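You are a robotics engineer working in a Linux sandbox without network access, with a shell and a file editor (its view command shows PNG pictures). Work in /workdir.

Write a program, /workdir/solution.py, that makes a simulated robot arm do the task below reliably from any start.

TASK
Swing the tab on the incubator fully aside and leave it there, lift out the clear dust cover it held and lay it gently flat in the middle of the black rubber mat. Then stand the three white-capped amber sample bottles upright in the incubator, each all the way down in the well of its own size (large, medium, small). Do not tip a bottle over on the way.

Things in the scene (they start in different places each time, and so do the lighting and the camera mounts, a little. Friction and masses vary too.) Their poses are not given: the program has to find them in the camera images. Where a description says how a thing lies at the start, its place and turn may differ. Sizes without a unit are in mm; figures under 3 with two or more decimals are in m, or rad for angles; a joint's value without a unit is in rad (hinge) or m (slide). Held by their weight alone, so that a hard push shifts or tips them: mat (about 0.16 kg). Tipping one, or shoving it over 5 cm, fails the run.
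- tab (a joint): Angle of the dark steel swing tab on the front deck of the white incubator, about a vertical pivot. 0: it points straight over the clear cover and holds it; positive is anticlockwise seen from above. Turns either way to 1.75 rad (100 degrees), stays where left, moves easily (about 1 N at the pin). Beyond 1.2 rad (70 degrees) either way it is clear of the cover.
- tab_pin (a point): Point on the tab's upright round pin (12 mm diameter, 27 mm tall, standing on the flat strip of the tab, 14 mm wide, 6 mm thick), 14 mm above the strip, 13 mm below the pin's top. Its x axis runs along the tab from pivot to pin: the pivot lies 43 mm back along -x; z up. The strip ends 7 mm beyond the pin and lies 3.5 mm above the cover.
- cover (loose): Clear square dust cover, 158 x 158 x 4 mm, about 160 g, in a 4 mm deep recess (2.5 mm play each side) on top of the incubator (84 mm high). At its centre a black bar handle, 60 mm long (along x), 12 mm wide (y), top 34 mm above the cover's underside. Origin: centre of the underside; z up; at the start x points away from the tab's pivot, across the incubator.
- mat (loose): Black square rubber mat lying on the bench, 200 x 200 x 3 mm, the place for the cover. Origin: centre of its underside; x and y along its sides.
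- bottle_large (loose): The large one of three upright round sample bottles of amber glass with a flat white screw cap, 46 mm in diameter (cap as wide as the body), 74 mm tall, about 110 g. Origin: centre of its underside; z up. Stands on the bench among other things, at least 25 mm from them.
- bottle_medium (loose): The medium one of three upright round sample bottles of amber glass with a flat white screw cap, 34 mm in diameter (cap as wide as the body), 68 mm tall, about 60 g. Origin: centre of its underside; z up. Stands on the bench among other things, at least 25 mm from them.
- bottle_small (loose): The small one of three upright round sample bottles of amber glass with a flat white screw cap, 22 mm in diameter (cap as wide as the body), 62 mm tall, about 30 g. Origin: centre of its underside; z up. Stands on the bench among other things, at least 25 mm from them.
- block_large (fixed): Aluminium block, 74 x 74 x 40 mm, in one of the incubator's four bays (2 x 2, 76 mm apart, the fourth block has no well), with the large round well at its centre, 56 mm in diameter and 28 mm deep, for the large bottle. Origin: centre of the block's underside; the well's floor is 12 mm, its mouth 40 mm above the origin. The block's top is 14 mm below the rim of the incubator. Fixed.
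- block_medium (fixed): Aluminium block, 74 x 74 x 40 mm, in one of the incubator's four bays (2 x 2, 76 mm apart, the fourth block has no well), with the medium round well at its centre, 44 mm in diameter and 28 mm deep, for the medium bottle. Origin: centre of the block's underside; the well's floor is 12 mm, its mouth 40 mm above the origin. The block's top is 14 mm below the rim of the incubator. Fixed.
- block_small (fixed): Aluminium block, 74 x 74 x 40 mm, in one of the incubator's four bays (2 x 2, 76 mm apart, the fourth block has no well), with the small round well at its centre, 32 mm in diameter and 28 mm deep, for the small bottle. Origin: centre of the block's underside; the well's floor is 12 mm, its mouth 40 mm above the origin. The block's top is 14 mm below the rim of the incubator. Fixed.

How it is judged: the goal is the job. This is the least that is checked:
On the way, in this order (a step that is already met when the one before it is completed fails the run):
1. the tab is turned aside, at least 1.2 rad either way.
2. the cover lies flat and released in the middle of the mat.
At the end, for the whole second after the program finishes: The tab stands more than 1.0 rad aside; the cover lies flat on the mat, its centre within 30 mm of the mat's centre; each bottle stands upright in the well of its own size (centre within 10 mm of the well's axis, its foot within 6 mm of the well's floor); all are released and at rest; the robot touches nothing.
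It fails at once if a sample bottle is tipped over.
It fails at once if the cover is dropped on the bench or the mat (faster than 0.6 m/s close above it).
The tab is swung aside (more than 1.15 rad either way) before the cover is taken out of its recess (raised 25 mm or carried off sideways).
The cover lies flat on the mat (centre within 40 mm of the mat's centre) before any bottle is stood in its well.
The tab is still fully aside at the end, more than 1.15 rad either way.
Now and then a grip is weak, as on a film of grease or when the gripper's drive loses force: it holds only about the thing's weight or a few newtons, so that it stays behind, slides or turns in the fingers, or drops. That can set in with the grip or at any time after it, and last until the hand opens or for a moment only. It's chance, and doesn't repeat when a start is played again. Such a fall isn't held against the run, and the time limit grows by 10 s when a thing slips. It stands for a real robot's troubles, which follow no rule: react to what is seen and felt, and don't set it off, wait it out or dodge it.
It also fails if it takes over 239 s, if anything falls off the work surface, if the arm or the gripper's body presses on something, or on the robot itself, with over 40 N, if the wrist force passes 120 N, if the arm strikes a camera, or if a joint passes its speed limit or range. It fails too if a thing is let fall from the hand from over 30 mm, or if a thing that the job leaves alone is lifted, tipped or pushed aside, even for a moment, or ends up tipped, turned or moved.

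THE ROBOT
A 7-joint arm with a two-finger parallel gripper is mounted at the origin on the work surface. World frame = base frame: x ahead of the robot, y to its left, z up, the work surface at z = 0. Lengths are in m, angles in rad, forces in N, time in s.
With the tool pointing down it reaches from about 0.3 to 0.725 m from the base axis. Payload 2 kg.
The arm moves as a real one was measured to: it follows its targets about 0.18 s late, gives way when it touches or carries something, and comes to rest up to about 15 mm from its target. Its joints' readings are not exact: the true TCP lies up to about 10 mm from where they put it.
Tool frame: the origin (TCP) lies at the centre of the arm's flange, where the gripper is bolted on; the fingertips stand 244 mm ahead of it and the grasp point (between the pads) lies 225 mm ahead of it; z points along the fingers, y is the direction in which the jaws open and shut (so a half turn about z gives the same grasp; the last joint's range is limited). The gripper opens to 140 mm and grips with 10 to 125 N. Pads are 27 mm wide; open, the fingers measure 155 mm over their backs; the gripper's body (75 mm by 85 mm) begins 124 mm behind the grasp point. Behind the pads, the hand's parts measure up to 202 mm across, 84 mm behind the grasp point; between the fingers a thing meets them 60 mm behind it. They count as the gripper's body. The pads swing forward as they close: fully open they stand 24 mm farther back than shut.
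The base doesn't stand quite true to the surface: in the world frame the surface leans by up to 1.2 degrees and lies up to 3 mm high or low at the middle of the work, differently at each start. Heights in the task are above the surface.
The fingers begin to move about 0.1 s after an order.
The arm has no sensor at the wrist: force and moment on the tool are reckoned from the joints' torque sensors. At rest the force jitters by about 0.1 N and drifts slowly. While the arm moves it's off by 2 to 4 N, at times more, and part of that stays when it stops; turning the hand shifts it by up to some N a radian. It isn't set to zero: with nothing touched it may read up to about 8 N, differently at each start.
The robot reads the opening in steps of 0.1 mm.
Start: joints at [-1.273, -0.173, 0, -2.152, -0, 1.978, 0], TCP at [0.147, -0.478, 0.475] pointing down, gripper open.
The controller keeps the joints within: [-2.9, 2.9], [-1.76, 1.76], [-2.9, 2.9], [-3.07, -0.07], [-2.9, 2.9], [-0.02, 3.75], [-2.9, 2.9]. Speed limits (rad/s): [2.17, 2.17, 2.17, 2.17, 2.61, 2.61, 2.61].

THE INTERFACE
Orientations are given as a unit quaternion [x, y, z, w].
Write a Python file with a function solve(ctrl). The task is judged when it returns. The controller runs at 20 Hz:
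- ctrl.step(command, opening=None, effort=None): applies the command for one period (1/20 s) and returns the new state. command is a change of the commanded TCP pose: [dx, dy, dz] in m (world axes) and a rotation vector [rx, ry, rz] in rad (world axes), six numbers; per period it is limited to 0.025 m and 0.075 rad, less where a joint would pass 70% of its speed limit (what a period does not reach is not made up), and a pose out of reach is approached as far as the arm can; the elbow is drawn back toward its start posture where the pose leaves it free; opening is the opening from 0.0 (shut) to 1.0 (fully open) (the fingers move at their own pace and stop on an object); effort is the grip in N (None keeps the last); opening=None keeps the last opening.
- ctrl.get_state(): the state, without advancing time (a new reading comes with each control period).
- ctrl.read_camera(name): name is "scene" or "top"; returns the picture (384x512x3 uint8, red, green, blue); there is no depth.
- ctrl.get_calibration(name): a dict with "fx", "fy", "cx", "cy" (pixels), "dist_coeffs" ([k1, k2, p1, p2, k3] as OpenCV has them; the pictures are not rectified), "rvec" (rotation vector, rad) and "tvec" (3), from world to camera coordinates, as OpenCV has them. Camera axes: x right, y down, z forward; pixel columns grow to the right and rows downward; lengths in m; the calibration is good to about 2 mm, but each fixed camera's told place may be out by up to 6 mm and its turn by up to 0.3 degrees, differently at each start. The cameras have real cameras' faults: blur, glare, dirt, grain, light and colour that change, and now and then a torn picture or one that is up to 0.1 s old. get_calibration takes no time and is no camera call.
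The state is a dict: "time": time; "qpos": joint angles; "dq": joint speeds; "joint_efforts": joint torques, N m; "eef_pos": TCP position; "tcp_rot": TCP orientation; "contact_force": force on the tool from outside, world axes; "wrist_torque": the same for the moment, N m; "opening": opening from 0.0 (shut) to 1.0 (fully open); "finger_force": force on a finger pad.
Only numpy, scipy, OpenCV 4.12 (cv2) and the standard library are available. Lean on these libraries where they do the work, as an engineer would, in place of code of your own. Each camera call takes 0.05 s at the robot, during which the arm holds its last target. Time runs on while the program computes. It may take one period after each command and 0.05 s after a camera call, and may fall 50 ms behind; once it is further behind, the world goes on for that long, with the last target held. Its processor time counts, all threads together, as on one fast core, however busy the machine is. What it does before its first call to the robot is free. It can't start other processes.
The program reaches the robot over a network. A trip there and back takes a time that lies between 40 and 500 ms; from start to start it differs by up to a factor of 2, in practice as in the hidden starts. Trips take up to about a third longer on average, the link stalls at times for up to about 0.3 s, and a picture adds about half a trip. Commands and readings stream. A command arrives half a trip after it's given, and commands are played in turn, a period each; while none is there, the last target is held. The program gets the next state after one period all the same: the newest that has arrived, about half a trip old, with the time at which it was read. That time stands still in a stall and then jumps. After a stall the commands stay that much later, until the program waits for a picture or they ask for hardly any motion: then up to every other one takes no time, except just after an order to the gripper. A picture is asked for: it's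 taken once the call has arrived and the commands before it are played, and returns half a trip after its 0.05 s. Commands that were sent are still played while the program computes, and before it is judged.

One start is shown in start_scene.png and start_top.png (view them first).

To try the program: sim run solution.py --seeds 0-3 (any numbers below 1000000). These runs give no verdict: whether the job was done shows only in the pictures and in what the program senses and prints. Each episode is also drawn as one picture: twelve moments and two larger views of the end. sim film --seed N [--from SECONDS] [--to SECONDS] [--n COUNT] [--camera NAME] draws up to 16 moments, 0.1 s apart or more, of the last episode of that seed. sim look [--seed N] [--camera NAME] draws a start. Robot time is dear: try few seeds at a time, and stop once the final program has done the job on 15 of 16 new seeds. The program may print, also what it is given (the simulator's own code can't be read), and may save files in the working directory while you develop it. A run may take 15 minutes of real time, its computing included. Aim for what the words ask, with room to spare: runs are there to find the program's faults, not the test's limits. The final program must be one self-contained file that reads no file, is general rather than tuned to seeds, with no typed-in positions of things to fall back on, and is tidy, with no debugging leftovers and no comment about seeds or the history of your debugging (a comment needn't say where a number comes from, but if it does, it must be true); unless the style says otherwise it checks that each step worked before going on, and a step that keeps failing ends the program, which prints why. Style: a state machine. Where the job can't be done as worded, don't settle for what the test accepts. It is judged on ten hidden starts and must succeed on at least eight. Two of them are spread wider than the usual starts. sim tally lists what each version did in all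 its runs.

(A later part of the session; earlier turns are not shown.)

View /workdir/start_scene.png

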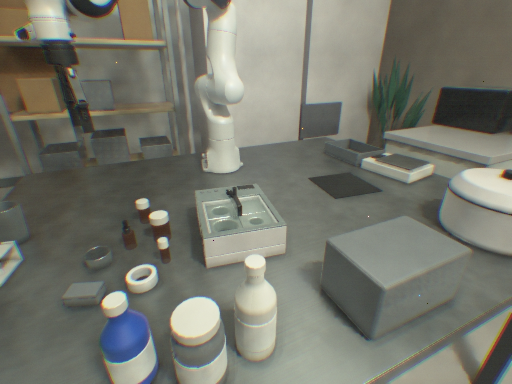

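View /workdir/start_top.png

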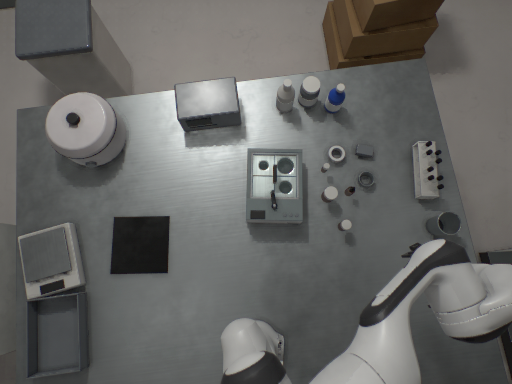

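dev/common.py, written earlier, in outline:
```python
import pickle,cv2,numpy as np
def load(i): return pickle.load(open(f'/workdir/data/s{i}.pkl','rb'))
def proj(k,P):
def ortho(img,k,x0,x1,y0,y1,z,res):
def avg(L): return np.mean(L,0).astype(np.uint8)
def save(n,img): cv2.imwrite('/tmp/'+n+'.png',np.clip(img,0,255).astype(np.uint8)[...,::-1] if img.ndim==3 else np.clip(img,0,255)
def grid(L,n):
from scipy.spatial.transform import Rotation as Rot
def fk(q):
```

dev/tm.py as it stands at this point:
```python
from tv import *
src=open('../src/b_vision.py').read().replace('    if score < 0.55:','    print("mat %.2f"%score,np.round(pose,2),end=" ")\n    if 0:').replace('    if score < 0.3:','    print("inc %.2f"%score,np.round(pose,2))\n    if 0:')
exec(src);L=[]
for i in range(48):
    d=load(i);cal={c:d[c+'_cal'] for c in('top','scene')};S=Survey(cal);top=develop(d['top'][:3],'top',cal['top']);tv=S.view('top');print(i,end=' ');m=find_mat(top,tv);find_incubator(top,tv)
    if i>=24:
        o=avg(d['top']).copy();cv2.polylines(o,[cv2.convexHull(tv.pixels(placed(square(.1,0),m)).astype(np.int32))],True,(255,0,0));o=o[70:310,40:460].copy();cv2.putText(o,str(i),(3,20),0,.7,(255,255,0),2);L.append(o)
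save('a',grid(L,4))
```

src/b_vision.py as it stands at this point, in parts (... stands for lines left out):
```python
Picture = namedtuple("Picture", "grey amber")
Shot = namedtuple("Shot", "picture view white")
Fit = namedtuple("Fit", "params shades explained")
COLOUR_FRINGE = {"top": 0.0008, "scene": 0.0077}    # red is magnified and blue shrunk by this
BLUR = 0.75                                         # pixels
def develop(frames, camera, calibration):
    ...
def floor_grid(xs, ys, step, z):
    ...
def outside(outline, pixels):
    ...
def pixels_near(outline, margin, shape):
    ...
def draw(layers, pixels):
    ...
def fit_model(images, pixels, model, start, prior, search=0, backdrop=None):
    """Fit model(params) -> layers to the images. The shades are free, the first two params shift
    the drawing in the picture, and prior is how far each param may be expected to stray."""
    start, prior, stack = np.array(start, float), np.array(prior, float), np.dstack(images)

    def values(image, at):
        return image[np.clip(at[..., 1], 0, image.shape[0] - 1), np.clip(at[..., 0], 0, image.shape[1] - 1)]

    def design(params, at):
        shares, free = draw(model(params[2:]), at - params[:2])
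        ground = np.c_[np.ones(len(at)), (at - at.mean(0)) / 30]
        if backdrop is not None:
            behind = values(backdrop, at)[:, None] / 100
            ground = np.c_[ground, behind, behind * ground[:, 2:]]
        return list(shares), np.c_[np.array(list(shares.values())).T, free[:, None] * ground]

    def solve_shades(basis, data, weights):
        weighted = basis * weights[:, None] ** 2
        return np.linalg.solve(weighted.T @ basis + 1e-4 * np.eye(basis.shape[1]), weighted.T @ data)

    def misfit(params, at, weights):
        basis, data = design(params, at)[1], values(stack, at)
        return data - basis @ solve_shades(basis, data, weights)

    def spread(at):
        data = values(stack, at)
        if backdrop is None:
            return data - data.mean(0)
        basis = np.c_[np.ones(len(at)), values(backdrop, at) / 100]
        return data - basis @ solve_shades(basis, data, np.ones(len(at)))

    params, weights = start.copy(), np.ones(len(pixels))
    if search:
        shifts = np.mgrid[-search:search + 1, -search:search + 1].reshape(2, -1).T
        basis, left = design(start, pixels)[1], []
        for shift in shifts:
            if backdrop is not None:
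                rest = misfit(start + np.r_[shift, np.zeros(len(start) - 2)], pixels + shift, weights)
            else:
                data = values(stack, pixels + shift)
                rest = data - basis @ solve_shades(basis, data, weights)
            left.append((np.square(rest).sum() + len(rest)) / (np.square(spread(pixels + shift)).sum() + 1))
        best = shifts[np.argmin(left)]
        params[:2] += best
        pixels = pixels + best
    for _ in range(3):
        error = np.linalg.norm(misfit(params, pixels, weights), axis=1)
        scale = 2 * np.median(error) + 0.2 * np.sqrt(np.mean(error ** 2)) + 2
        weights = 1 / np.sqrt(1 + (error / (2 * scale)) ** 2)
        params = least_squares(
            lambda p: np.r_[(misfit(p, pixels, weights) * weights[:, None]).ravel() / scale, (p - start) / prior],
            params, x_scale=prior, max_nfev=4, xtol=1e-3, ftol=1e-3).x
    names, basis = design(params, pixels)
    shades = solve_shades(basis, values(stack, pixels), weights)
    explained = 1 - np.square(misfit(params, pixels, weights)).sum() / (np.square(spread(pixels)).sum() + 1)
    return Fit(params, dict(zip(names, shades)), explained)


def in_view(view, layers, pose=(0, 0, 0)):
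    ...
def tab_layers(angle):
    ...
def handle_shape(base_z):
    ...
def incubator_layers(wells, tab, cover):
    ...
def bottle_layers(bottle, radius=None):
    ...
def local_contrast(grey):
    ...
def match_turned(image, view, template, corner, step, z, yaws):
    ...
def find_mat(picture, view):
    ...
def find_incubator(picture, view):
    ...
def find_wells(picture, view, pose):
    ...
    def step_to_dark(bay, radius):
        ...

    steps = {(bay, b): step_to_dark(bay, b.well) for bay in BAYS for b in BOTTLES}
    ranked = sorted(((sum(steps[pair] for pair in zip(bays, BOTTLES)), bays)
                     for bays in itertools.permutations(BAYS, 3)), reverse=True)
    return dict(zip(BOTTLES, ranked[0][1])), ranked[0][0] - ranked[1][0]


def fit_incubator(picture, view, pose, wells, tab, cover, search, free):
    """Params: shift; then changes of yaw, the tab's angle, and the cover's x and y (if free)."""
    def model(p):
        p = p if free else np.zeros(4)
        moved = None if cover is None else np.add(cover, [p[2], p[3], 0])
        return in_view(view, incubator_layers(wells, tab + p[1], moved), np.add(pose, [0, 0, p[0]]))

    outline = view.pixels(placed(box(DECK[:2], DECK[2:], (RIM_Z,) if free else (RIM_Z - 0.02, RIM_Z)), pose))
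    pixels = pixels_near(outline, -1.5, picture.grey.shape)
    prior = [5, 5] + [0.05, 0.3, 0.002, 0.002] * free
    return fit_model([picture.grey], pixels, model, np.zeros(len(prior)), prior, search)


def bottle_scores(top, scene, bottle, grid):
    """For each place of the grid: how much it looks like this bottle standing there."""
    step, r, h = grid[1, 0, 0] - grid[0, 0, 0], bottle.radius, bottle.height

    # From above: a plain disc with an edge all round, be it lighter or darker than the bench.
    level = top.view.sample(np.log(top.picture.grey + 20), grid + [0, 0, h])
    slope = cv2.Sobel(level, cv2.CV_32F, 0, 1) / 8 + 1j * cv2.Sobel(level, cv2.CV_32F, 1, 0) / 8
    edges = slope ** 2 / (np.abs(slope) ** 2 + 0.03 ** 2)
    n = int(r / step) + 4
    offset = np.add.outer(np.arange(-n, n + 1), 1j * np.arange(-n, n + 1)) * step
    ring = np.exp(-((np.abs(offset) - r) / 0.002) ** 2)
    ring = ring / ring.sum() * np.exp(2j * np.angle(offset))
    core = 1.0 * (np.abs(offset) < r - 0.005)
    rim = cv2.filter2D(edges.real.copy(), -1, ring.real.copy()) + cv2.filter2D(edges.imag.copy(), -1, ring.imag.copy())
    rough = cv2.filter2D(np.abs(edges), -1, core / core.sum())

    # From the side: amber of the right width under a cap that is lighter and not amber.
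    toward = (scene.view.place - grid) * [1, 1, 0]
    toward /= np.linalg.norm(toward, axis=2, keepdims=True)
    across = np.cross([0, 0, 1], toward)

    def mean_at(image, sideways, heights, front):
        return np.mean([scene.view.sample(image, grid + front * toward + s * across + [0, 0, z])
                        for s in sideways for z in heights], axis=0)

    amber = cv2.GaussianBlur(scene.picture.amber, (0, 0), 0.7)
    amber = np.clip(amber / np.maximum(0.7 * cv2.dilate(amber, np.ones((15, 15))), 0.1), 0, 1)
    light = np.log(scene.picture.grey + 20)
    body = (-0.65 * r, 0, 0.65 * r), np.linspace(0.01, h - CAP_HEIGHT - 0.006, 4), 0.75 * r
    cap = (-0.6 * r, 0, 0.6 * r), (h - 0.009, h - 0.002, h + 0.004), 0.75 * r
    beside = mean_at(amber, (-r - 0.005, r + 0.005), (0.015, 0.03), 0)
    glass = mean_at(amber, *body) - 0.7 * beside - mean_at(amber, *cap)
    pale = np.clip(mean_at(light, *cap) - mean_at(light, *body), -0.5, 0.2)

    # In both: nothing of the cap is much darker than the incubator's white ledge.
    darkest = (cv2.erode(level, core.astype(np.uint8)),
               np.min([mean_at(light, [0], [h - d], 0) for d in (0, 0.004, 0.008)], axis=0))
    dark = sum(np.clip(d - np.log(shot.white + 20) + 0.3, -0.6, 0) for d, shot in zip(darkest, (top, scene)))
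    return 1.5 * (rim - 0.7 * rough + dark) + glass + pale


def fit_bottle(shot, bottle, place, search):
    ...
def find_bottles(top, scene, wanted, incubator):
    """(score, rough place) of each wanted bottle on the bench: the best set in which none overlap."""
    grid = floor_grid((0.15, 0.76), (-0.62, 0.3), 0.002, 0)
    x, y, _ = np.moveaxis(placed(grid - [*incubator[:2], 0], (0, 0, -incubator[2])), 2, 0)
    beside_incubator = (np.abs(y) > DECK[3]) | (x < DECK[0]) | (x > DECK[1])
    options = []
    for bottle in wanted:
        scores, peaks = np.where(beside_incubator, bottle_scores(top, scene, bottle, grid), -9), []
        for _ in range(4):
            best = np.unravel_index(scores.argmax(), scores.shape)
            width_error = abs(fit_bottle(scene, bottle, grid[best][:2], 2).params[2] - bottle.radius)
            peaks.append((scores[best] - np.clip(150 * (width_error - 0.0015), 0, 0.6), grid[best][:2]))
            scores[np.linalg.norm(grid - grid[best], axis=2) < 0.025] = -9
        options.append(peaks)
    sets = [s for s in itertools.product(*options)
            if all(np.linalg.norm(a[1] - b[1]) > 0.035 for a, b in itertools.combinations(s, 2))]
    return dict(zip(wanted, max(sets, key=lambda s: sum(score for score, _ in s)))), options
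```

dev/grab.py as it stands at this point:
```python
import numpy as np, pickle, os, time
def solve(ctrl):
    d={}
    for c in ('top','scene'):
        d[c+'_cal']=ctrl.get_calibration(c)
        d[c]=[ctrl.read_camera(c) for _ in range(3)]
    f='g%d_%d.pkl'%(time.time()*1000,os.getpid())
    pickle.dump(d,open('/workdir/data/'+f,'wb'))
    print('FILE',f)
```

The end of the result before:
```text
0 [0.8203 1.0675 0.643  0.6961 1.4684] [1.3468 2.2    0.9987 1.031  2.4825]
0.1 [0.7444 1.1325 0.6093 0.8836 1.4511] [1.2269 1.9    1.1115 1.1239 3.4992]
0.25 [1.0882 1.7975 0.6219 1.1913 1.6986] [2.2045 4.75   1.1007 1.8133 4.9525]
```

```bash
cd /workdir/src; python3 - <<'E'
s=open('b_vision.py').read()
s=s.replace("""        if backdrop is not None:
            behind = values(backdrop, at)[:, None] / 100
            ground = np.c_[ground, behind, behind * ground[:, 2:]]""","""        if backdrop is not None:
            behind = values(backdrop, at) / 100
            ground = np.c_[ground, behind, behind[:, :1] * ground[:, 2:]]""")
s=s.replace("""    start, prior, stack = np.array(start, float), np.array(prior, float), np.dstack(images)
""","""    start, prior, stack = np.array(start, float), np.array(prior, float), np.dstack(images)
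    backdrop = backdrop and np.dstack(backdrop)
""")
i=s.index("def fit_incubator");j=s.index("def bottle_scores")
s=s[:i]+'''def fit_incubator(picture, view, pose, wells, tab, shut, search):
    """Params: shift; then changes of the yaw and the tab's angle, and the cover's x and y."""
    def model(p):
        return in_view(view, incubator_layers(wells, tab + p[1], (p[2], p[3], 0) if shut else None),
                       np.add(pose, [0, 0, p[0]]))

    oblique = view.place[2] < 0.8
    outline = view.pixels(placed(box(DECK[:2], DECK[2:], (RIM_Z - 0.02 * oblique, RIM_Z)), pose))
    prior = [5, 5, 0.001 if oblique else 0.05, 0.3, 0.002, 0.002]
    return fit_model([picture.grey], pixels_near(outline, -1.5, picture.grey.shape), model, np.zeros(6), prior, search)


def finger_shapes(gap, length=0.065):
    """The two pads and the ribs on their backs; origin at the shut fingertips, z along the fingers."""
    end = -pad_setback(gap)
    pads = [box((-PAD_HALF, PAD_HALF), side * (gap / 2 + np.array([0, PAD_THICKNESS])), (end - length, end))
            for side in (-1, 1)]
    ribs = [box((-0.007, 0.007), side * (gap / 2 + np.array([0, 0.013])), (end - 0.065, end - 0.035))
            for side in (-1, 1)]
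    return pads + ribs


def fit_fingers(picture, backdrop, view, tip, rotation, gap, search):
    """Params: shift. The backdrop is an earlier picture without the hand in this place."""
    layers = [("finger", view.pixels(tip + shape @ rotation.T)) for shape in finger_shapes(gap)]
    ends = view.pixels(tip + np.vstack(finger_shapes(gap, 0.025)[:2]) @ rotation.T)
    return fit_model([picture.grey], pixels_near(ends, 4, picture.grey.shape), lambda _: layers,
                     [0, 0], [5, 5], search, [backdrop.grey])


def fit_held_bottle(picture, backdrop, view, tip, rotation, bottle, foot):
    """Params: the fingers' shift; then the foot's change along the tool's x and z, and the lean
    about the jaws' axis. foot is where the bottle's foot is thought to be, in the fingers' frame."""
    def outline(shape):
        return view.pixels(tip + shape @ rotation.T)

    fingers = sorted(finger_shapes(2 * bottle.radius), key=lambda s: -np.linalg.norm(tip + rotation @ s.mean(0) - view.place))
    fingers = [("finger", outline(shape)) for shape in fingers]
    parts = bottle_layers(bottle)

    def model(p):
        hang = turn([0, p[2], 0]) @ np.diag([1, -1, -1])
        return fingers[:2] + [(shade, outline(s @ hang.T + foot + [p[0], 0, p[1]])) for shade, s in parts] + fingers[2:]

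    around = outline(cylinder(bottle.radius + 0.004, -0.008, bottle.height - CAP_HEIGHT) * [1, 1, -1] + foot)
    return fit_model([picture.grey, picture.amber * 100], pixels_near(around, 3, picture.grey.shape), model,
                     np.zeros(5), [1, 1, 0.004, 0.006, 0.1], 2, [backdrop.grey, backdrop.amber * 100])


'''+s[j:]
s=s.replace("for score, _ in s)))), options","for score, _ in s))))")
open('b_vision.py','w').write(s)
E
cat > d_job.py <<'E'

# ---------------------------------------------------------------------------- the job

class Job:
    CLEAR_Z = 0.140         # whatever hangs lowest travels at this height
    GRIP_DEPTH = 0.024      # how far the pads reach down a bottle
    TAB_ASIDE = 1.70

    def __init__(self, ctrl):
        self.survey = Survey({name: ctrl.get_calibration(name) for name in ("top", "scene")})
        self.arm = Arm(ctrl, self.survey)

    def say(self, text):
        print(f"[{self.arm.state['time']:5.1f} s] {text}")

    def picture(self, camera, count=1):
        frames, times = zip(*(self.arm.read_camera(camera) for _ in range(count)))
        if count >= 3:
            self.arm.trip = np.clip((min(times[1:]) - PERIOD) / 1.5, 0.05, 0.7)
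        return develop(frames, camera, self.survey.calibrations[camera])

    def on_incubator(self, *point):
        return placed(point, self.survey["incubator"])

    def sight(self, camera, points, shift, sigma):
        """Take in that points() are seen shifted by so many pixels from where they were expected."""
        def predict():
            return self.survey.view(camera).pixels(points())
        return self.survey.observe(predict, predict() + shift, sigma)

    def travel(self, tip, rotation, hang=0.0):
        """Up, across and down. hang is how far the load reaches below the fingertips."""
        height = self.CLEAR_Z + hang
        here = self.survey.hand(self.arm.planned)[0]
        if here[2] < height - 0.002:
            self.arm.move([*here[:2], height], speed=0.1)
        self.arm.move([*tip[:2], max(height, tip[2])], rotation, speed=0.22)
        if tip[2] < height:
            self.arm.move(tip, rotation, speed=0.1)

    def lower_until_stopped(self, z, give):
        """Go down to where contact is expected, at height z, and on until the hand is held up."""
        arm = self.arm
        x, y, _ = self.survey.hand(arm.planned)[0]
        for depth in give + np.arange(4) * 0.005:
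            arm.move([x, y, z - depth], speed=0.03)
            arm.rest()
            self.say(f"lower {depth} held {(arm.tip - [x, y, z - depth]) * 1e3} F {arm.state['contact_force']}")
            if arm.tip[2] > z - depth + 0.0035:
                return arm.tip[2]
        raise Failure("nothing is felt under the hand")

    def sight_fingers(self, search):
        picture = self.picture("scene")
        q, gap = self.arm.state["qpos"], self.arm.gap
        fit = fit_fingers(picture, self.backdrop, self.survey.view("scene"), *self.survey.hand(q), gap, search)
        ok = fit.explained > 0.5 and self.sight("scene", lambda: self.survey.hand(q)[0], fit.params, 0.35)
        self.say(f"fingers {fit} {ok}")
        return ok

    def look(self):
        survey = self.survey
        top, scene = self.picture("top", 3), self.picture("scene", 3)
        self.backdrop = scene
        survey.add("mat", find_mat(top, survey.view("top")), [0.002, 0.002, 0.02])
        pose, wells, self.tab, corners = find_incubator(top, survey.view("top")), {}, 0.0, square(0.07, RIM_Z)
        for search in (1, 0):
            fit = fit_incubator(top, survey.view("top"), pose, wells, self.tab, True, search)
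            survey.add("incubator", pose + [0, 0, fit.params[2]], [0.02, 0.02, 0.1])
            self.sight("top", lambda: placed(corners, survey["incubator"]), fit.params[:2], 0.3)
            pose, self.tab = survey["incubator"], self.tab + fit.params[3]
            self.bays, margin = find_wells(top, survey.view("top"), pose)
            wells = {bay: bottle.well for bottle, bay in self.bays.items()}
        self.wells = wells
        side = fit_incubator(scene, survey.view("scene"), pose, wells, self.tab, True, 8)
        self.sight("scene", lambda: self.on_incubator(0, 0, RIM_Z), side.params[:2], 0.3)
        self.white = {"top": fit.shades["ledge"][0], "scene": side.shades["ledge"][0]}
        shots = {c: Shot(p, survey.view(c), self.white[c]) for c, p in (("top", top), ("scene", scene))}
        for bottle, (score, place) in find_bottles(*shots.values(), BOTTLES, pose).items():
            survey.add(bottle.name, place, 0.01)
            for camera, z in (("top", bottle.height), ("scene", 0.045)):
                shot = shots[camera]._replace(view=survey.view(camera))
                found = fit_bottle(shot, bottle, survey[bottle.name], 3)
                self.sight(camera, lambda: np.r_[survey[bottle.name], z], found.params[:2], 0.4)
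            self.say(f"{bottle.name} {score:.2f} {survey[bottle.name]}")
        camera = survey.view("scene").place
        self.todo = sorted(BOTTLES, key=lambda b: -np.linalg.norm(self.on_incubator(*self.bays[b], 0) - camera))
        self.say(f"trip {self.arm.trip} inc {pose} tab {self.tab} {side.params}")
        return self.measure_hand

    def measure_hand(self):
        arm, survey = self.arm, self.survey
        down, view = pointing_down(survey["incubator"][2]), survey.view("scene")
        spots = [self.on_incubator(x, y, RIM_Z + 0.045) for x in (-0.04, 0, 0.04) for y in (-0.07, -0.04, 0.04)]
        around = box((-0.015, 0, 0.015), (-0.015, 0, 0.015), (-0.005, 0.01, 0.025))[None]
        spot = max(spots, key=lambda s: np.percentile(view.sample(self.backdrop.grey, s + around), 10))
        arm.set_gap(0)
        self.travel(spot, down)
        arm.settle(spot, down, 0.003)
        self.sight_fingers(8)
        above = self.on_incubator(0, -0.042, self.CLEAR_Z - 0.01)
        arm.move(above, down)
        arm.move([*above[:2], RIM_Z + 0.018], down, speed=0.1)
        self.lower_until_stopped(RIM_Z, 0.008)
        q = arm.state["qpos"]
        self.say(f"touch {arm.tip[2] - RIM_Z}")
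        survey.observe(lambda: (survey.hand(q)[0] + square(1, 0) * [PAD_HALF, PAD_THICKNESS, 0] @ survey.hand(q)[1].T)[:, 2].min(), RIM_Z, 0.0005)
        return self.swing_tab

    def pin_pose(self, angle, z=STRIP_Z + 0.009):
        return (self.on_incubator(PIVOT_X + TAB_LENGTH * np.cos(angle), TAB_LENGTH * np.sin(angle), z),
                pointing_down(self.survey["incubator"][2] + angle))

    def swing_tab(self):
        arm = self.arm
        above = self.pin_pose(self.tab, PIN_Z + 0.012)
        self.travel(*above)
        arm.set_gap(0.04)
        arm.settle(*above, 0.002)
        arm.move(*self.pin_pose(self.tab), speed=0.05)
        arm.rest()
        self.say(f"at pin {(arm.tip - self.pin_pose(self.tab)[0]) * 1e3}")
        arm.set_gap(0, 10)
        arm.rest()
        self.say(f"pin gap {arm.gap} {(arm.tip - self.pin_pose(self.tab)[0]) * 1e3}")
        arm.follow(lambda u: self.pin_pose(self.tab + u * (self.TAB_ASIDE - self.tab)), 3.0)
        arm.rest()
        self.say(f"pin gap {arm.gap} {(arm.tip - self.pin_pose(self.TAB_ASIDE)[0]) * 1e3}")
        self.tab = self.TAB_ASIDE
        arm.set_gap(0.035)
        arm.rest()
        return self.lift_cover

    def lift_cover(self):
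        arm, down = self.arm, pointing_down(self.survey["incubator"][2])
        above = self.on_incubator(0, 0, LEDGE_Z + HANDLE_HEIGHT + 0.012)
        self.travel(above, down)
        arm.settle(above, down, 0.002)
        arm.move([*above[:2], LEDGE_Z + 0.011], down, speed=0.05)
        arm.rest()
        arm.set_gap(0, 40)
        arm.rest()
        self.say(f"handle gap {arm.gap} {arm.state['finger_force']}")
        arm.held_gap, arm.load = arm.gap, 1.6
        self.hang = arm.tip[2] - LEDGE_Z
        arm.move([*above[:2], LEDGE_Z + 0.025], down, speed=0.03)
        return self.lay_cover

    def lay_cover(self):
        arm, mat = self.arm, self.survey["mat"]
        yaw = self.survey["incubator"][2]
        down = pointing_down(yaw + (mat[2] - yaw + np.pi / 4) % (np.pi / 2) - np.pi / 4)
        above = np.r_[mat[:2], MAT_Z + self.hang + 0.03]
        self.travel(above, down, self.hang)
        arm.settle(above, down, 0.003)
        self.picture("scene")
        z = self.lower_until_stopped(MAT_Z + self.hang, 0.007)
        arm.move([*above[:2], z - 0.002])
        arm.set_gap(0.04)
        arm.rest()
        park = np.r_[0.36, 0.12, 0.16]
        self.travel(park, pointing_down(0))
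        arm.rest()
        self.picture("top")
        self.backdrop = self.picture("scene", 2)
        return self.pick_bottle

    def pick_bottle(self):
        arm, survey, bottle = self.arm, self.survey, self.todo[0]
        down, gap = pointing_down(0), 2 * bottle.radius + 0.016
        arm.set_gap(gap)
        above = np.r_[survey[bottle.name], bottle.height + 0.018]
        self.travel(above, down)
        arm.settle(above, down, 0.003)
        self.sight_fingers(5)
        above = np.r_[survey[bottle.name], bottle.height + 0.006]
        arm.move(above, down)
        arm.settle(above, down)
        grip = np.r_[above[:2], bottle.height - self.GRIP_DEPTH - pad_setback(2 * bottle.radius)]
        arm.move(grip, down, speed=0.04)
        arm.rest()
        self.say(f"at bottle {(arm.tip - grip) * 1e3}")
        arm.set_gap(0, 30)
        arm.rest()
        self.say(f"gap {arm.gap} {(arm.tip - grip) * 1e3}")
        tip, rotation = survey.hand(arm.state["qpos"])
        self.foot = (np.r_[survey[bottle.name], 0] - tip) @ rotation * [1, 0, 1]
        arm.held_gap, arm.load = arm.gap, 9.81 * 880 * np.pi * bottle.radius ** 2 * bottle.height
        return self.seat_bottle

    def seat_bottle(self):
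        arm, survey, bottle = self.arm, self.survey, self.todo[0]
        sight_line = survey.view("scene").place - self.on_incubator(*self.bays[bottle], 0)
        down = pointing_down(np.arctan2(sight_line[0], -sight_line[1]) if 0 else np.arctan2(sight_line[1], sight_line[0]) + np.pi / 2)

        def tip_for(z):
            return self.on_incubator(*self.bays[bottle], z) - down @ self.foot

        self.travel(tip_for(RIM_Z + 0.015), down, self.foot[2])
        arm.settle(tip_for(RIM_Z + 0.015), down, 0.002)
        picture, q = self.picture("scene"), arm.state["qpos"]
        fit = fit_held_bottle(picture, self.backdrop, survey.view("scene"), *survey.hand(q), bottle, self.foot)
        self.say(f"held {fit.params * [1, 1, 1e3, 1e3, 1]} {fit.explained} foot {self.foot}")
        self.sight("scene", lambda: survey.hand(q)[0], fit.params[:2], 0.4)
        self.foot = self.foot + [fit.params[2], 0, fit.params[3]]
        arm.move(tip_for(BLOCK_Z + 0.008), down, speed=0.04)
        arm.settle(tip_for(BLOCK_Z + 0.008), down)
        arm.move(tip_for(BLOCK_Z - 0.009), down, speed=0.03)
        arm.rest()
        self.say(f"mouth {(arm.tip - tip_for(BLOCK_Z - 0.009)) * 1e3}")
        z = self.lower_until_stopped(tip_for(FLOOR_Z)[2], 0.006)
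        self.say(f"seat {z - tip_for(FLOOR_Z)[2]}")
        arm.move([*tip_for(0)[:2], z - 0.001])
        arm.set_gap(2 * bottle.radius + 0.014)
        arm.rest()
        self.todo.pop(0)
        return self.pick_bottle if self.todo else self.final_check

    def final_check(self):
        self.travel(np.r_[0.3, -0.35, 0.2], pointing_down(0))
        self.arm.rest()
        self.picture("top")
        self.picture("scene")
        return None

    def run(self):
        state = self.look
        while state:
            self.say(state.__name__)
            state = state()


def solve(ctrl):
    Job(ctrl).run()
E
cd ../dev; cat > rec.py <<'E'

_solve = solve
def solve(ctrl):
    import pickle, os, time, traceback
    np.set_printoptions(precision=4, suppress=True, linewidth=200)
    log = []
    class W:
        def get_calibration(s, n):
            k = ctrl.get_calibration(n); log.append(('cal', n, k)); return k
        def get_state(s):
            k = ctrl.get_state(); log.append(('state', k)); return k
        def read_camera(s, n):
            k = ctrl.read_camera(n); log.append(('pic', n, k)); return k
        def step(s, c, o=None, e=None):
            k = ctrl.step(c, o, e); log.append(('step', np.array(c), o, e, k)); return k
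    try: _solve(W())
    except Exception: print(traceback.format_exc())
    f = 'r%d_%d.pkl' % (time.time() * 1000, os.getpid())
    pickle.dump(log, open('/workdir/data/' + f, 'wb')); print('FILE', f)
E
cat > go.sh <<'E'
cd /workdir; cat src/a_geometry.py src/b_vision.py src/c_arm.py src/d_job.py > solution.py; cat solution.py dev/rec.py $2 > dev/recorded.py
sim run dev/recorded.py --seeds $1 | awk '/^seed [0-9]+: /{s=$2; sub(":","",s)} /FILE/{system("mv data/"$2" data/run"s".pkl");next} {print}' | tee -a dev/runs.log
E
time bash go.sh 1
```

```text
seed 1: ran (115.97 s, 3.53 s of it while the program computed)
  peaks (forces smoothed over 0.04 s; joint_speed as a share of its limit): {'wrist_N': 11.06, 'joint_speed': 0.43}
  printed:
    [  0.0 s] look
    [  3.0 s] large 2.08 [ 0.5633 -0.4236]
    [  3.0 s] medium 1.80 [ 0.3467 -0.3515]
    [  3.0 s] small 1.73 [ 0.4479 -0.3836]
    [  3.0 s] trip 0.2888666666666669 inc [0.5858 0.1391 0.1781] tab -0.02425139327653186 [-1.5655  3.5625 -0.0013  0.102   0.0005  0.0014]
    [  3.0 s] measure_hand
    [ 11.1 s] fingers Fit(params=array([ 0.9636, -0.9717]), shades={'finger': array([56.1363])}, explained=np.float64(0.9500462693011263)) True
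    [ 13.5 s] lower 0.008 held [ 1.7168 -0.6048 14.4917] F [-0.6772  2.0969 10.6839]
    [ 13.5 s] touch 0.006491683471147813
    [ 13.5 s] swing_tab
    [ 18.2 s] at pin [ 0.2163  0.1579 -1.6367]
    [ 19.0 s] pin gap 0.0111 [ 0.5413  0.734  -1.5507]
    [ 22.8 s] pin gap 0.0111 [ 2.6754  0.029  -1.1554]
    [ 23.7 s] lift_cover
    [ 29.7 s] handle gap 0.0102 41.570398807525635
    [ 30.2 s] lay_cover
    [ 36.6 s] lower 0.007 held [ 0.7985 -1.7019  7.2976] F [-0.6084 -0.7144  3.08  ]
    [ 43.2 s] pick_bottle
    [ 47.4 s] fingers Fit(params=array([1.1373, 0.0458]), shades={'finger': array([44.7445])}, explained=np.float64(0.9002381721296624)) True
    [ 51.5 s] at bottle [-0.4705  0.2256 -0.3281]
    [ 52.3 s] gap 0.0323 [ 0.039   0.06   -0.0859]
    [ 52.3 s] seat_bottle
    [ 58.6 s] held [ 0.5293 -0.7814  0.7366 -2.0984 -0.0142] 0.9620434014168893 foot [-0.0001 -0.      0.0433]
    [ 62.3 s] mouth [ 0.3962 -0.3727 -0.756 ]
    [ 63.7 s] lower 0.006 held [1.9264 0.0723 5.9923] F [-0.0923  2.4288  1.3903]
    [ 63.7 s] seat -7.676164968342669e-06
    [ 64.7 s] pick_bottle
    [ 70.4 s] fingers Fit(params=array([-0.419 ,  0.3738]), shades={'finger': array([47.2686])}, explained=np.float64(0.8701502882002277)) True
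    [ 74.8 s] at bottle [-0.1281  0.6687 -0.2105]
    [ 75.6 s] gap 0.0201 [0.2612 0.4743 0.0124]
    [ 75.6 s] seat_bottle
    [ 81.2 s] held [-0.4401 -0.6833  1.6688 -2.0429  0.0251] 0.956665008999862 foot [-0.0003  0.      0.038 ]
    [ 84.0 s] mouth [ 0.1711 -0.7524 -0.4472]
    [ 85.4 s] lower 0.006 held [ 1.8497 -0.4501  6.749 ] F [-1.8917  3.7146  2.7065]
    [ 85.4 s] seat 0.0007489508520308469
    [ 86.5 s] pick_bottle
    [ 91.8 s] fingers Fit(params=array([-0.2883,  0.1557]), shades={'finger': array([46.8662])}, explained=np.float64(0.8193962899047832)) True
    [ 96.3 s] at bottle [-0.2525  0.8681 -0.2874]
    [ 97.0 s] gap 0.0443 [-0.1541  0.6755  0.0844]
    [ 97.0 s] seat_bottle
    [103.2 s] held [-0.2231  0.0213 -0.9895 -2.8425 -0.0193] 0.8801820496181244 foot [0.0001 0.     0.0486]
    [106.9 s] mouth [ 0.0181 -0.4137 -0.6857]
    [108.2 s] lower 0.006 held [ 1.5641 -0.0295  8.1241] F [-0.0012  2.0704  3.0615]
    [108.2 s] seat 0.0021241227150085584
    [109.2 s] final_check
seed 1 drawn, picture: /workdir/pics/film_52_1.png
1 run

real	1m38.233s
user	0m0.040s
sys	0m0.013s
```

View /workdir/pics/film_52_1.png

```bash
cd /workdir/dev; cat > pics.py <<'E'
from common import *
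import sys
log=pickle.load(open('../data/run%s.pkl'%sys.argv[1],'rb'));L=[];t=0;last=None
for e in log:
    if e[0] in('step','state'): t=e[-1]['time']
    if e[0]=='step': last=None
    if e[0]=='pic' and e[1]!=last:
        last=e[1];o=e[2][100:340,50:440] if e[1]=='scene' else e[2][80:320,50:440];o=cv2.resize(o,None,fx=1.35,fy=1.35,interpolation=cv2.INTER_CUBIC);cv2.putText(o,'%.1f'%t,(3,20),0,.7,(255,255,0),2);L.append(o)
a=int(sys.argv[2]) if len(sys.argv)>2 else 0
save('a',grid(L[a:a+20],4))
E
python3 pics.py 1
```

View /tmp/a.png

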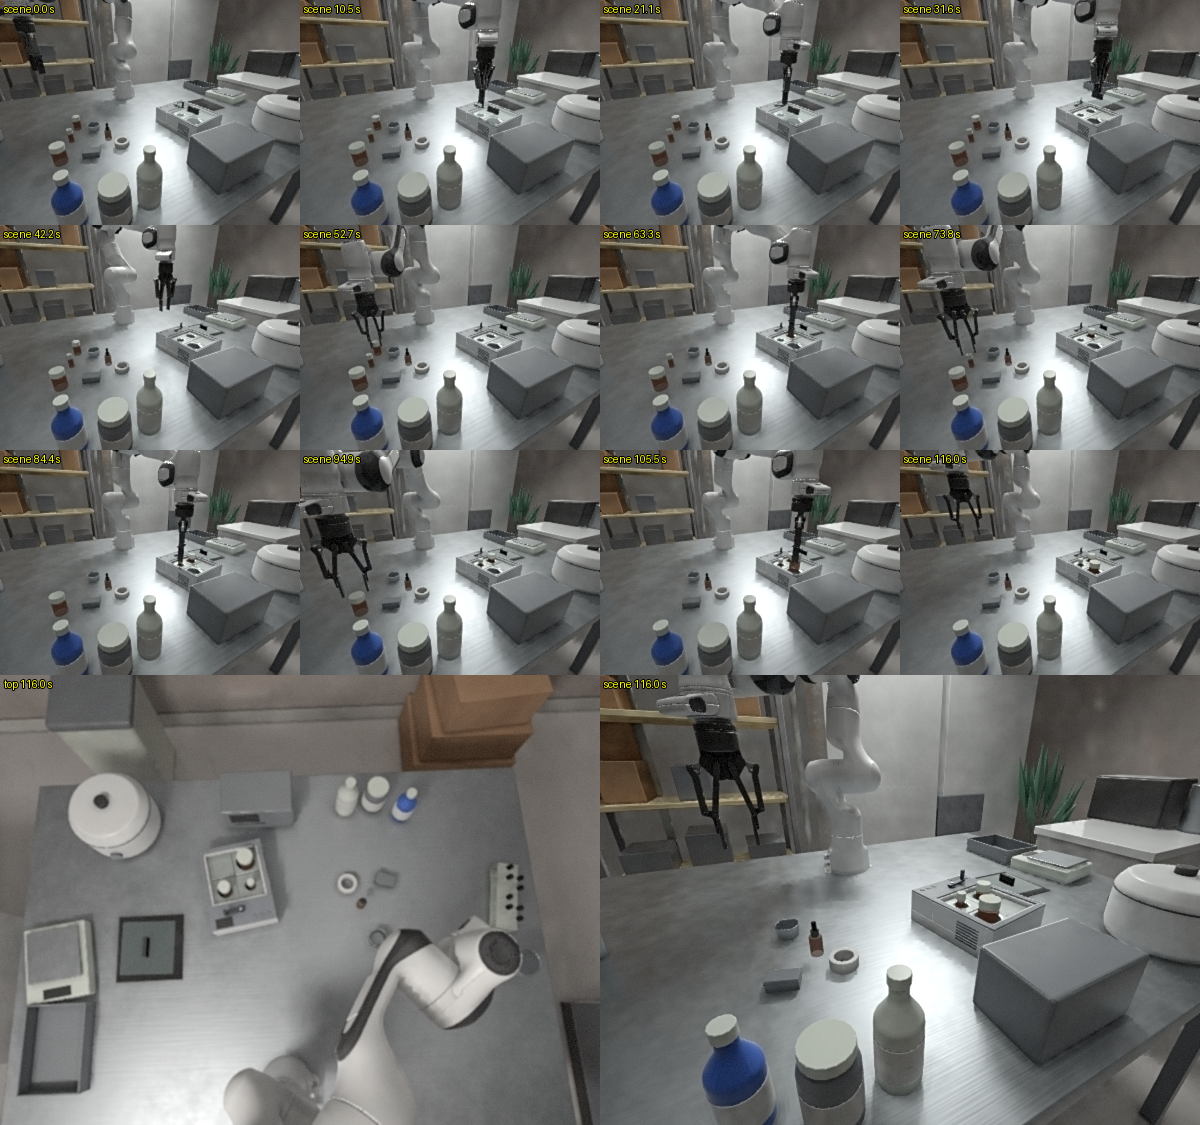

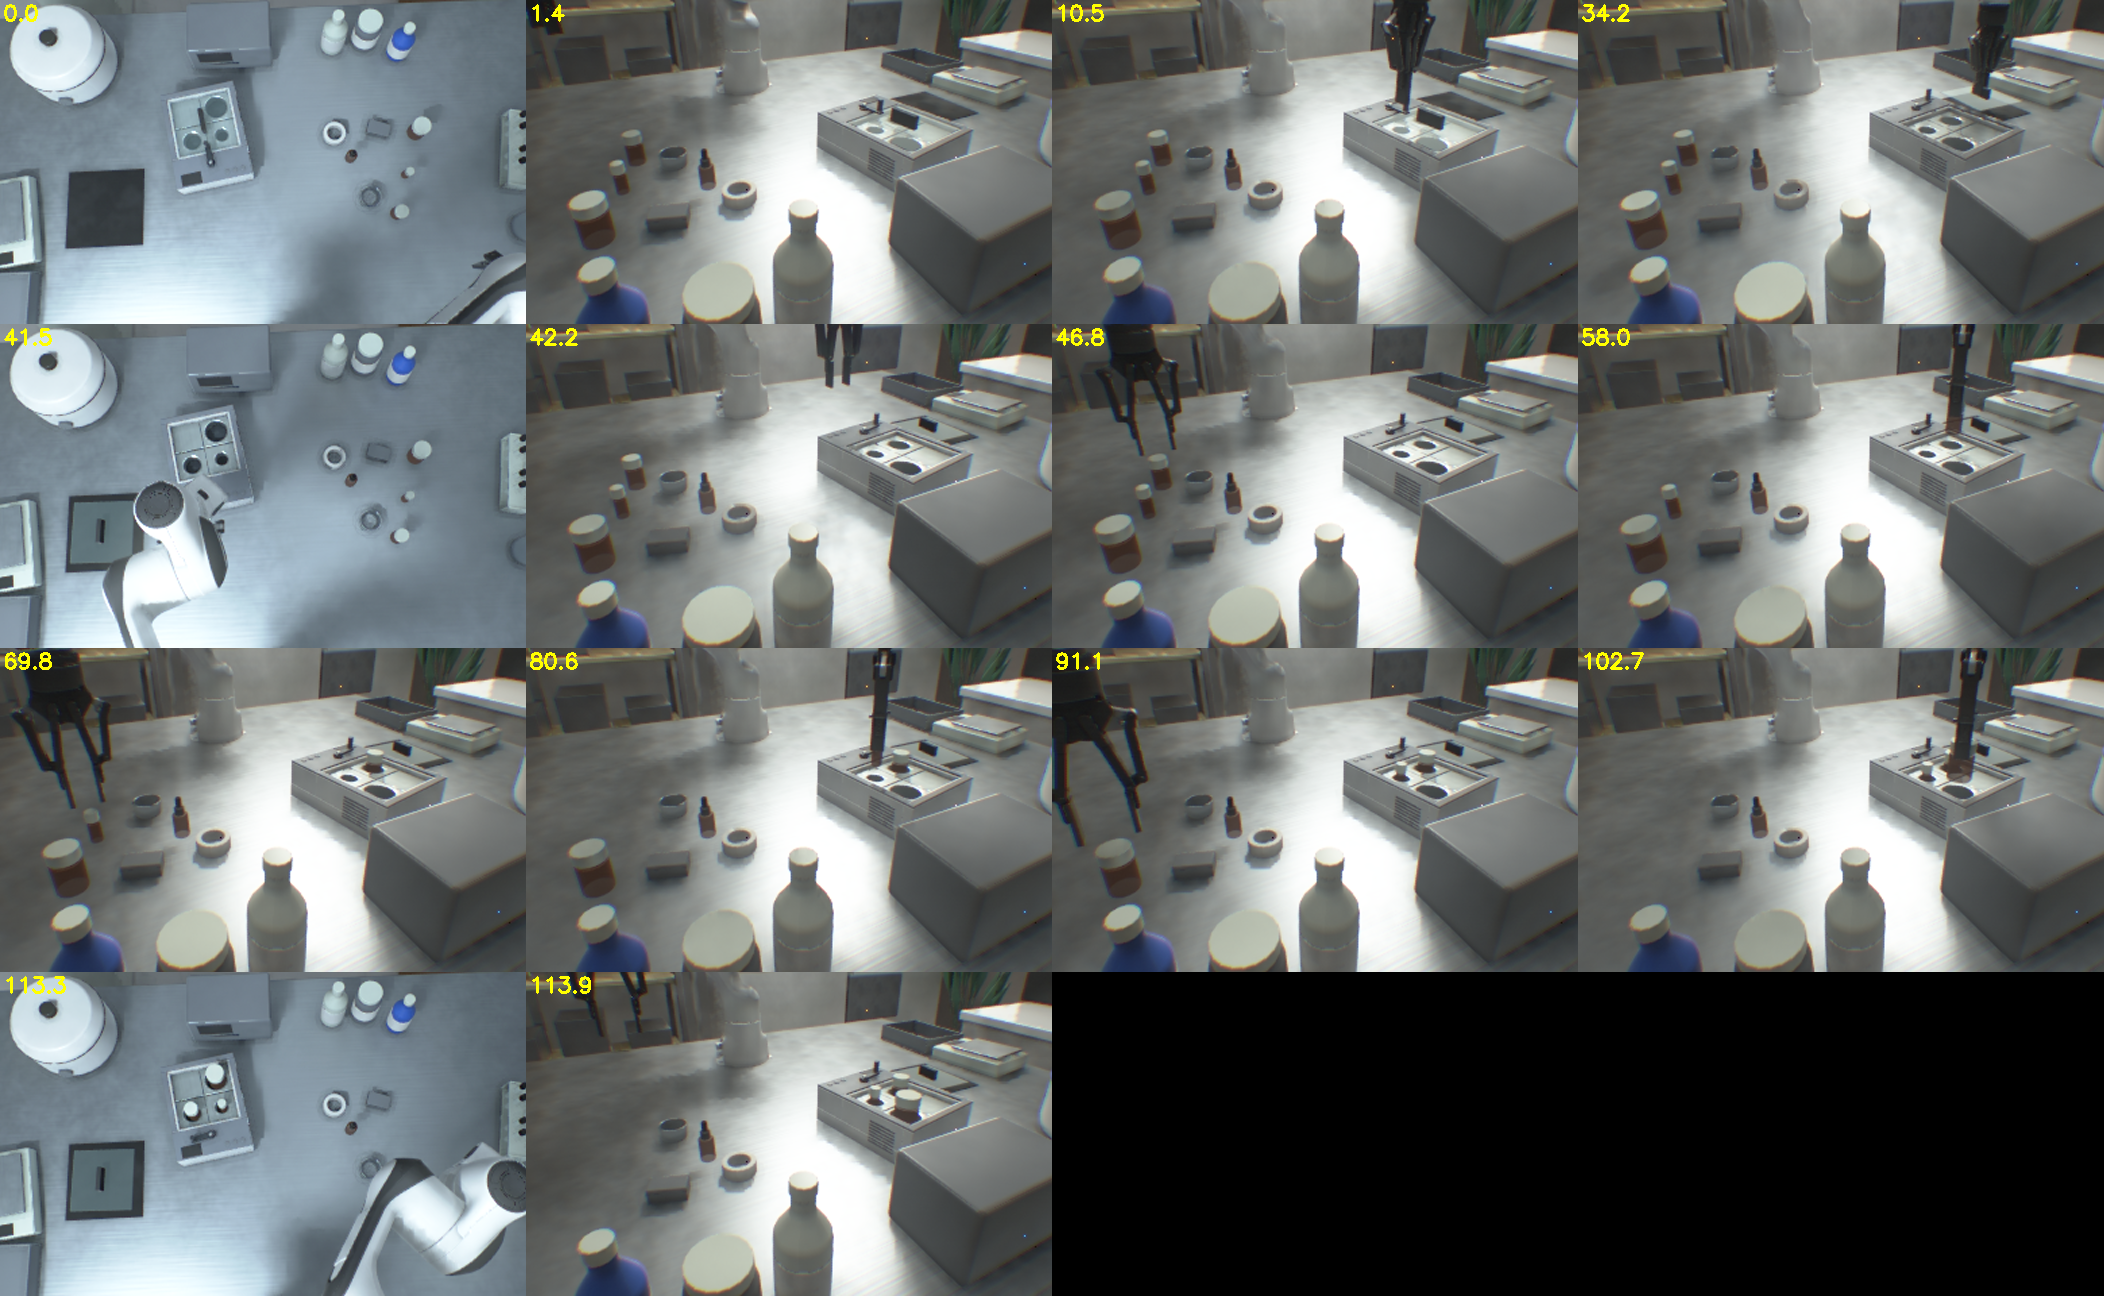

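```bash
cd /workdir/dev; time bash go.sh 3,11,13,18 | grep -v -E '\] [a-z_]+$' | sed 's/shades=.*explained=np.float64//'
```

```text
seed 3: ran (107.35 s, 3.33 s of it while the program computed)
  peaks (forces smoothed over 0.04 s; joint_speed as a share of its limit): {'wrist_N': 51.52, 'joint_speed': 0.45}
  printed:
    [  4.0 s] large 2.22 [ 0.461  -0.3275]
    [  4.0 s] medium 2.21 [ 0.3033 -0.336 ]
    [  4.0 s] small 2.34 [ 0.5429 -0.3157]
    [  4.0 s] trip 0.42779999999999996 inc [ 0.6432 -0.1319  0.0355] tab -0.05404517376046117 [ 1.8855  0.9477  0.0024 -0.0014 -0.0033  0.    ]
    [ 13.1 s] fingers Fit(params=array([ 3.2889, -1.296 ]), (0.9064714600954361)) True
    [ 15.6 s] lower 0.008 held [ 0.6877 -0.1637 14.009 ] F [-1.5491 -0.034   7.7245]
    [ 15.6 s] touch 0.006009013123233986
    [ 23.8 s] at pin [-0.9034  0.1592 -1.4128]
    [ 24.8 s] pin gap 0.011000000000000001 [-0.3555  0.4316 -1.2881]
    [ 28.7 s] pin gap 0.011000000000000001 [-2.3976  7.0192 -1.3947]
    [ 37.6 s] handle gap 0.0102 41.79682195186615
    [ 45.2 s] lower 0.007 held [ 0.394  -1.3184  5.6837] F [-3.2742 -1.8137  3.9499]
    [ 57.3 s] fingers Fit(params=array([-1.4222, -0.0341]), (0.5755107194223985)) True
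    [ 61.1 s] at bottle [-0.4129  0.7416 -0.4938]
    [ 62.1 s] gap 0.032100000000000004 [ 0.0067  0.3043 -0.1325]
    [ 67.9 s] held [-0.7169 -0.5937 -1.6994  2.019   0.0729] 0.9315281729909852 foot [-0.      0.      0.0433]
    [ 70.8 s] mouth [-0.5073  0.1435 -0.3069]
    [ 72.3 s] lower 0.006 held [0.3758 1.2173 6.7449] F [-1.5831 -1.5527  4.6895]
    [ 72.3 s] seat 0.0007448993652121177
    [ 78.0 s] fingers Fit(params=array([-0.3221,  1.0024]), (0.8150263981839154)) True
    [ 83.0 s] at bottle [-0.0713  0.3008 -0.265 ]
    [ 83.8 s] gap 0.0442 [0.2582 0.074  0.0386]
    [ 89.5 s] held [-0.2076 -0.1411 -2.1319  2.8981 -0.0061] 0.7689932035556156 foot [-0.0003  0.      0.0485]
    [ 93.7 s] mouth [-0.3604  0.0771 -0.9329]
    [ 95.3 s] lower 0.006 held [0.6856 0.1132 4.5461] F [0.0689 0.1453 1.6966]
    [ 95.3 s] seat -0.0014539034066152895
    Traceback (most recent call last):
      File "/workdir/dev/recorded.py", line 909, in solve
        try: _solve(W())
             ~~~~~~^^^^^
      File "/workdir/dev/recorded.py", line 893, in solve
        Job(ctrl).run()
        ~~~~~~~~~~~~~^^
      File "/workdir/dev/recorded.py", line 889, in run
        state = state()
      File "/workdir/dev/recorded.py", line 833, in pick_bottle
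        arm.settle(above, down, 0.003)
        ~~~~~~~~~~^^^^^^^^^^^^^^^^^^^^
      File "/workdir/dev/recorded.py", line 647, in settle
        raise Failure("the arm does not reach its target")
    program.Failure: the arm does not reach its target
    
seed 11: ran (113.31 s, 3.49 s of it while the program computed)
  peaks (forces smoothed over 0.04 s; joint_speed as a share of its limit): {'wrist_N': 12.48, 'joint_speed': 0.47}
  printed:
    [  3.7 s] large 1.73 [ 0.4345 -0.3624]
    [  3.7 s] medium 1.47 [ 0.3763 -0.2117]
    [  3.7 s] small 1.93 [ 0.4896 -0.3336]
    [  3.7 s] trip 0.36113333333333325 inc [ 0.5526 -0.0448 -0.1889] tab -0.0969113184477734 [-0.5907  2.7058  0.0005 -0.0243 -0.0014  0.0019]
    [ 11.1 s] fingers Fit(params=array([ 0.8826, -1.8595]), (0.8738722577449523)) True
    [ 13.5 s] lower 0.008 held [ 1.9072 -0.3849 15.1354] F [-4.2731  3.1817  9.2861]
    [ 13.5 s] touch 0.007135363612559703
    [ 17.8 s] at pin [-0.1254 -0.1156 -1.2592]
    [ 18.9 s] pin gap 0.011000000000000001 [ 0.0557 -0.0257 -1.1945]
    [ 22.7 s] pin gap 0.011000000000000001 [ 1.7895  2.8327 -2.1734]
    [ 29.9 s] handle gap 0.010100000000000001 41.543009877204895
    [ 37.9 s] lower 0.007 held [ 0.2026 -1.7963  3.1914] F [-1.7053  2.1494  1.3203]
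    [ 38.8 s] lower 0.012 held [ 0.3901 -1.581   8.0534] F [-2.511   2.3271  1.5061]
    [ 49.8 s] fingers Fit(params=array([-0.7222, -0.3774]), (0.9240507438170774)) True
    [ 52.6 s] at bottle [ 0.048   0.5949 -0.5853]
    [ 53.5 s] gap 0.0322 [ 0.6731  0.3038 -0.1679]
    [ 59.5 s] held [-0.5854 -0.6625 -3.7191  2.8245  0.043 ] 0.9349802268454039 foot [-0.0007  0.      0.0432]
    [ 62.4 s] mouth [ 0.0721 -0.0023 -0.8036]
    [ 63.9 s] lower 0.006 held [1.5216 0.0116 4.7608] F [-1.855   3.7531  1.6653]
    [ 63.9 s] seat -0.001239185755727762
    [ 70.3 s] fingers Fit(params=array([-0.3238,  0.4159]), (0.9171228685995342)) True
    [ 74.2 s] at bottle [-0.0454  0.8822 -0.3382]
    [ 75.1 s] gap 0.0201 [ 0.3226  0.7964 -0.1456]
    [ 80.3 s] held [-0.39   -0.3653 -1.0124 -0.8916  0.0096] 0.83781755485251 foot [-0.0004  0.      0.0378]
    [ 83.2 s] mouth [-0.1743 -0.2993 -0.3618]
    [ 84.7 s] lower 0.006 held [1.5152 0.1069 6.8394] F [-1.7439  4.2219  0.9801]
    [ 84.7 s] seat 0.0008394312307825336
    [ 90.4 s] fingers Fit(params=array([-0.1971,  0.2808]), (0.9586610763758202)) True
    [ 95.0 s] at bottle [-0.0147  0.3727 -0.3566]
    [ 95.9 s] gap 0.0443 [ 0.2881  0.175  -0.0556]
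    [101.1 s] held [ 0.2245  0.0687  0.9267 -0.0267  0.0331] 0.9109248277940422 foot [-0.0003  0.      0.0484]
    [104.0 s] mouth [-0.1134 -0.0681  0.0645]
    [105.6 s] lower 0.006 held [ 1.6714 -0.0212  7.6523] F [-1.2288  4.1908  1.3824]
    [105.6 s] seat 0.0016522737315006614
seed 13: ran (114.67 s, 3.57 s of it while the program computed)
  peaks (forces smoothed over 0.04 s; joint_speed as a share of its limit): {'wrist_N': 10.24, 'joint_speed': 0.44}
  printed:
    [  3.2 s] large 2.31 [ 0.6567 -0.2855]
    [  3.2 s] medium 2.26 [ 0.465 -0.29 ]
    [  3.2 s] small 2.04 [ 0.507  -0.3433]
    [  3.2 s] trip 0.3333333333333332 inc [ 0.5702 -0.0804 -0.0933] tab -0.2527459658905847 [-1.5466  0.1932 -0.0015 -0.0002 -0.0019  0.    ]
    [ 11.2 s] fingers Fit(params=array([ 1.988 , -1.1322]), (0.944911510434824)) True
    [ 13.9 s] lower 0.008 held [ 1.3158 -0.5277 13.1808] F [-2.2276  5.3041 11.5109]
    [ 13.9 s] touch 0.0051807750961356674
    [ 18.0 s] at pin [-0.1965  0.1098 -1.2522]
    [ 18.9 s] pin gap 0.011000000000000001 [-0.095   0.0819 -1.2319]
    [ 22.8 s] pin gap 0.011000000000000001 [-1.7508  1.7663 -0.3419]
    [ 29.6 s] handle gap 0.0102 41.527971625328064
    [ 36.7 s] lower 0.007 held [ 0.4244 -1.2266 10.989 ] F [-2.0207  2.6807  8.4265]
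    [ 47.7 s] fingers Fit(params=array([ 0.3825, -0.0518]), (0.8431694895022199)) True
    [ 52.2 s] at bottle [-0.2713  0.734  -0.3445]
    [ 53.0 s] gap 0.02 [ 0.1104  0.532  -0.1436]
    [ 59.2 s] held [-0.0785 -0.3332 -1.2456  1.5982  0.0036] 0.9459914528777553 foot [-0.0002  0.      0.0378]
    [ 61.9 s] mouth [-0.208   0.0929 -0.7836]
    [ 63.3 s] lower 0.006 held [ 1.1821 -0.307   5.8973] F [2.1573 4.6658 5.4255]
    [ 63.3 s] seat -0.00010273867408820692
    [ 69.8 s] fingers Fit(params=array([0.2884, 0.1398]), (0.6834905292032747)) True
    [ 72.6 s] at bottle [ 0.0295  0.9466 -0.5087]
    [ 73.4 s] gap 0.0322 [ 0.4     0.7383 -0.2238]
    [ 79.3 s] held [-0.4589 -0.3953 -0.9905 -0.3168  0.0348] 0.9415826469537503 foot [-0.0004  0.      0.0432]
    [ 84.8 s] mouth [ 0.4738 -0.2255 -0.7469]
    [ 86.2 s] lower 0.006 held [ 1.4137 -0.2131  7.6995] F [0.5539 3.8297 6.3711]
    [ 86.2 s] seat 0.001699549264085165
    [ 91.0 s] fingers Fit(params=array([0.2292, 0.9014]), (0.7120585483931565)) True
    [ 95.7 s] at bottle [-0.3972  0.5717 -0.39  ]
    [ 96.6 s] gap 0.0442 [-0.2069  0.6164 -0.0987]
    [102.8 s] held [-0.138  -0.3119 -3.9348  1.9052 -0.0358] 0.8262463205820404 foot [0.0002 0.     0.0484]
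    [106.4 s] mouth [-1.2742  0.2427 -0.021 ]
    [107.7 s] lower 0.006 held [-0.2551  0.0101  6.0924] F [3.8096 3.3054 4.0529]
    [107.7 s] seat 9.235424375612922e-05
seed 18: ran (108.72 s, 3.33 s of it while the program computed)
  peaks (forces smoothed over 0.04 s; joint_speed as a share of its limit): {'wrist_N': 12.06, 'joint_speed': 0.42}
  printed:
    [  5.0 s] large 1.34 [ 0.5052 -0.2924]
    [  5.0 s] medium 1.11 [ 0.5456 -0.2244]
    [  5.0 s] small 1.33 [ 0.5189 -0.4031]
    [  5.0 s] trip 0.4889333333333335 inc [ 0.53    0.0613 -0.1561] tab -0.06515775522819621 [ 0.4775  0.5189 -0.0006 -0.0363  0.0015 -0.002 ]
    [ 12.7 s] fingers Fit(params=array([2.419 , 0.9073]), (0.9262793021988537)) True
    [ 15.4 s] lower 0.008 held [ 0.7914 -0.6195 12.0602] F [-5.9142 -5.0136 11.3783]
    [ 15.4 s] touch 0.004060163577264991
    [ 19.9 s] at pin [ 0.0181 -0.5531 -1.3917]
    [ 21.0 s] pin gap 0.011000000000000001 [ 0.3828 -0.3695 -1.2555]
    [ 25.0 s] pin gap 0.011000000000000001 [ 0.8693  5.858  -1.694 ]
    [ 32.7 s] handle gap 0.0102 40.822150111198425
    [ 40.1 s] lower 0.007 held [ 0.7401 -1.5682  2.7475] F [-0.7442 -6.5697  3.6062]
    [ 41.0 s] lower 0.012 held [ 0.7515 -1.5928  7.6814] F [-1.2761 -7.081   3.8817]
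    [ 53.2 s] fingers Fit(params=array([ 0.3432, -0.3715]), (0.889656922961535)) True
    [ 57.6 s] at bottle [-0.068   0.5615 -0.529 ]
    [ 58.7 s] gap 0.0323 [ 0.2319  0.3964 -0.286 ]
    [ 64.2 s] held [-0.5138  0.2464 -0.9674 -2.6703 -0.0028] 0.9252372189872443 foot [-0.0003  0.      0.0431]
    [ 67.6 s] mouth [ 0.2367 -0.5849 -0.5783]
    [ 69.3 s] lower 0.006 held [ 1.5481 -0.0917  4.8487] F [-0.4558 -5.9314  2.714 ]
    [ 69.3 s] seat -0.0011513367064902441
    [ 76.4 s] fingers Fit(params=array([0.2719, 0.2269]), (0.9457447693646235)) True
    [ 81.7 s] at bottle [-0.0652  0.1861 -0.4442]
    [ 82.6 s] gap 0.0444 [ 0.3503 -0.0382 -0.0906]
    [ 88.0 s] held [-0.036  -0.0194  1.4896  1.7875  0.0416] 0.9212644817929451 foot [-0.0004 -0.      0.0484]
    [ 91.1 s] mouth [ 0.0025 -0.4105 -0.8621]
    [ 92.8 s] lower 0.006 held [0.6736 0.5647 2.9456] F [-0.4969 -5.5802  1.7935]
    [ 93.7 s] lower 0.011 held [0.7922 0.844  7.7402] F [-1.8835 -4.9027  4.2589]
    [ 93.7 s] seat -0.0032597922863035478
    [101.3 s] fingers Fit(params=array([0.0455, 0.2201]), (0.6948274217861578)) True
    Traceback (most recent call last):
      File "/workdir/dev/recorded.py", line 909, in solve
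        try: _solve(W())
             ~~~~~~^^^^^
      File "/workdir/dev/recorded.py", line 893, in solve
        Job(ctrl).run()
        ~~~~~~~~~~~~~^^
      File "/workdir/dev/recorded.py", line 889, in run
        state = state()
      File "/workdir/dev/recorded.py", line 837, in pick_bottle
        arm.settle(above, down)
        ~~~~~~~~~~^^^^^^^^^^^^^
      File "/workdir/dev/recorded.py", line 647, in settle
        raise Failure("the arm does not reach its target")
    program.Failure: the arm does not reach its target
    
seed 3 drawn, picture: /workdir/pics/film_56_3.png
seed 11 drawn, picture: /workdir/pics/film_56_11.png
seed 13 drawn, picture: /workdir/pics/film_56_13.png
seed 18 drawn, picture: /workdir/pics/film_56_18.png
4 run

real	1m40.675s
user	0m0.050s
sys	0m0.030s
```

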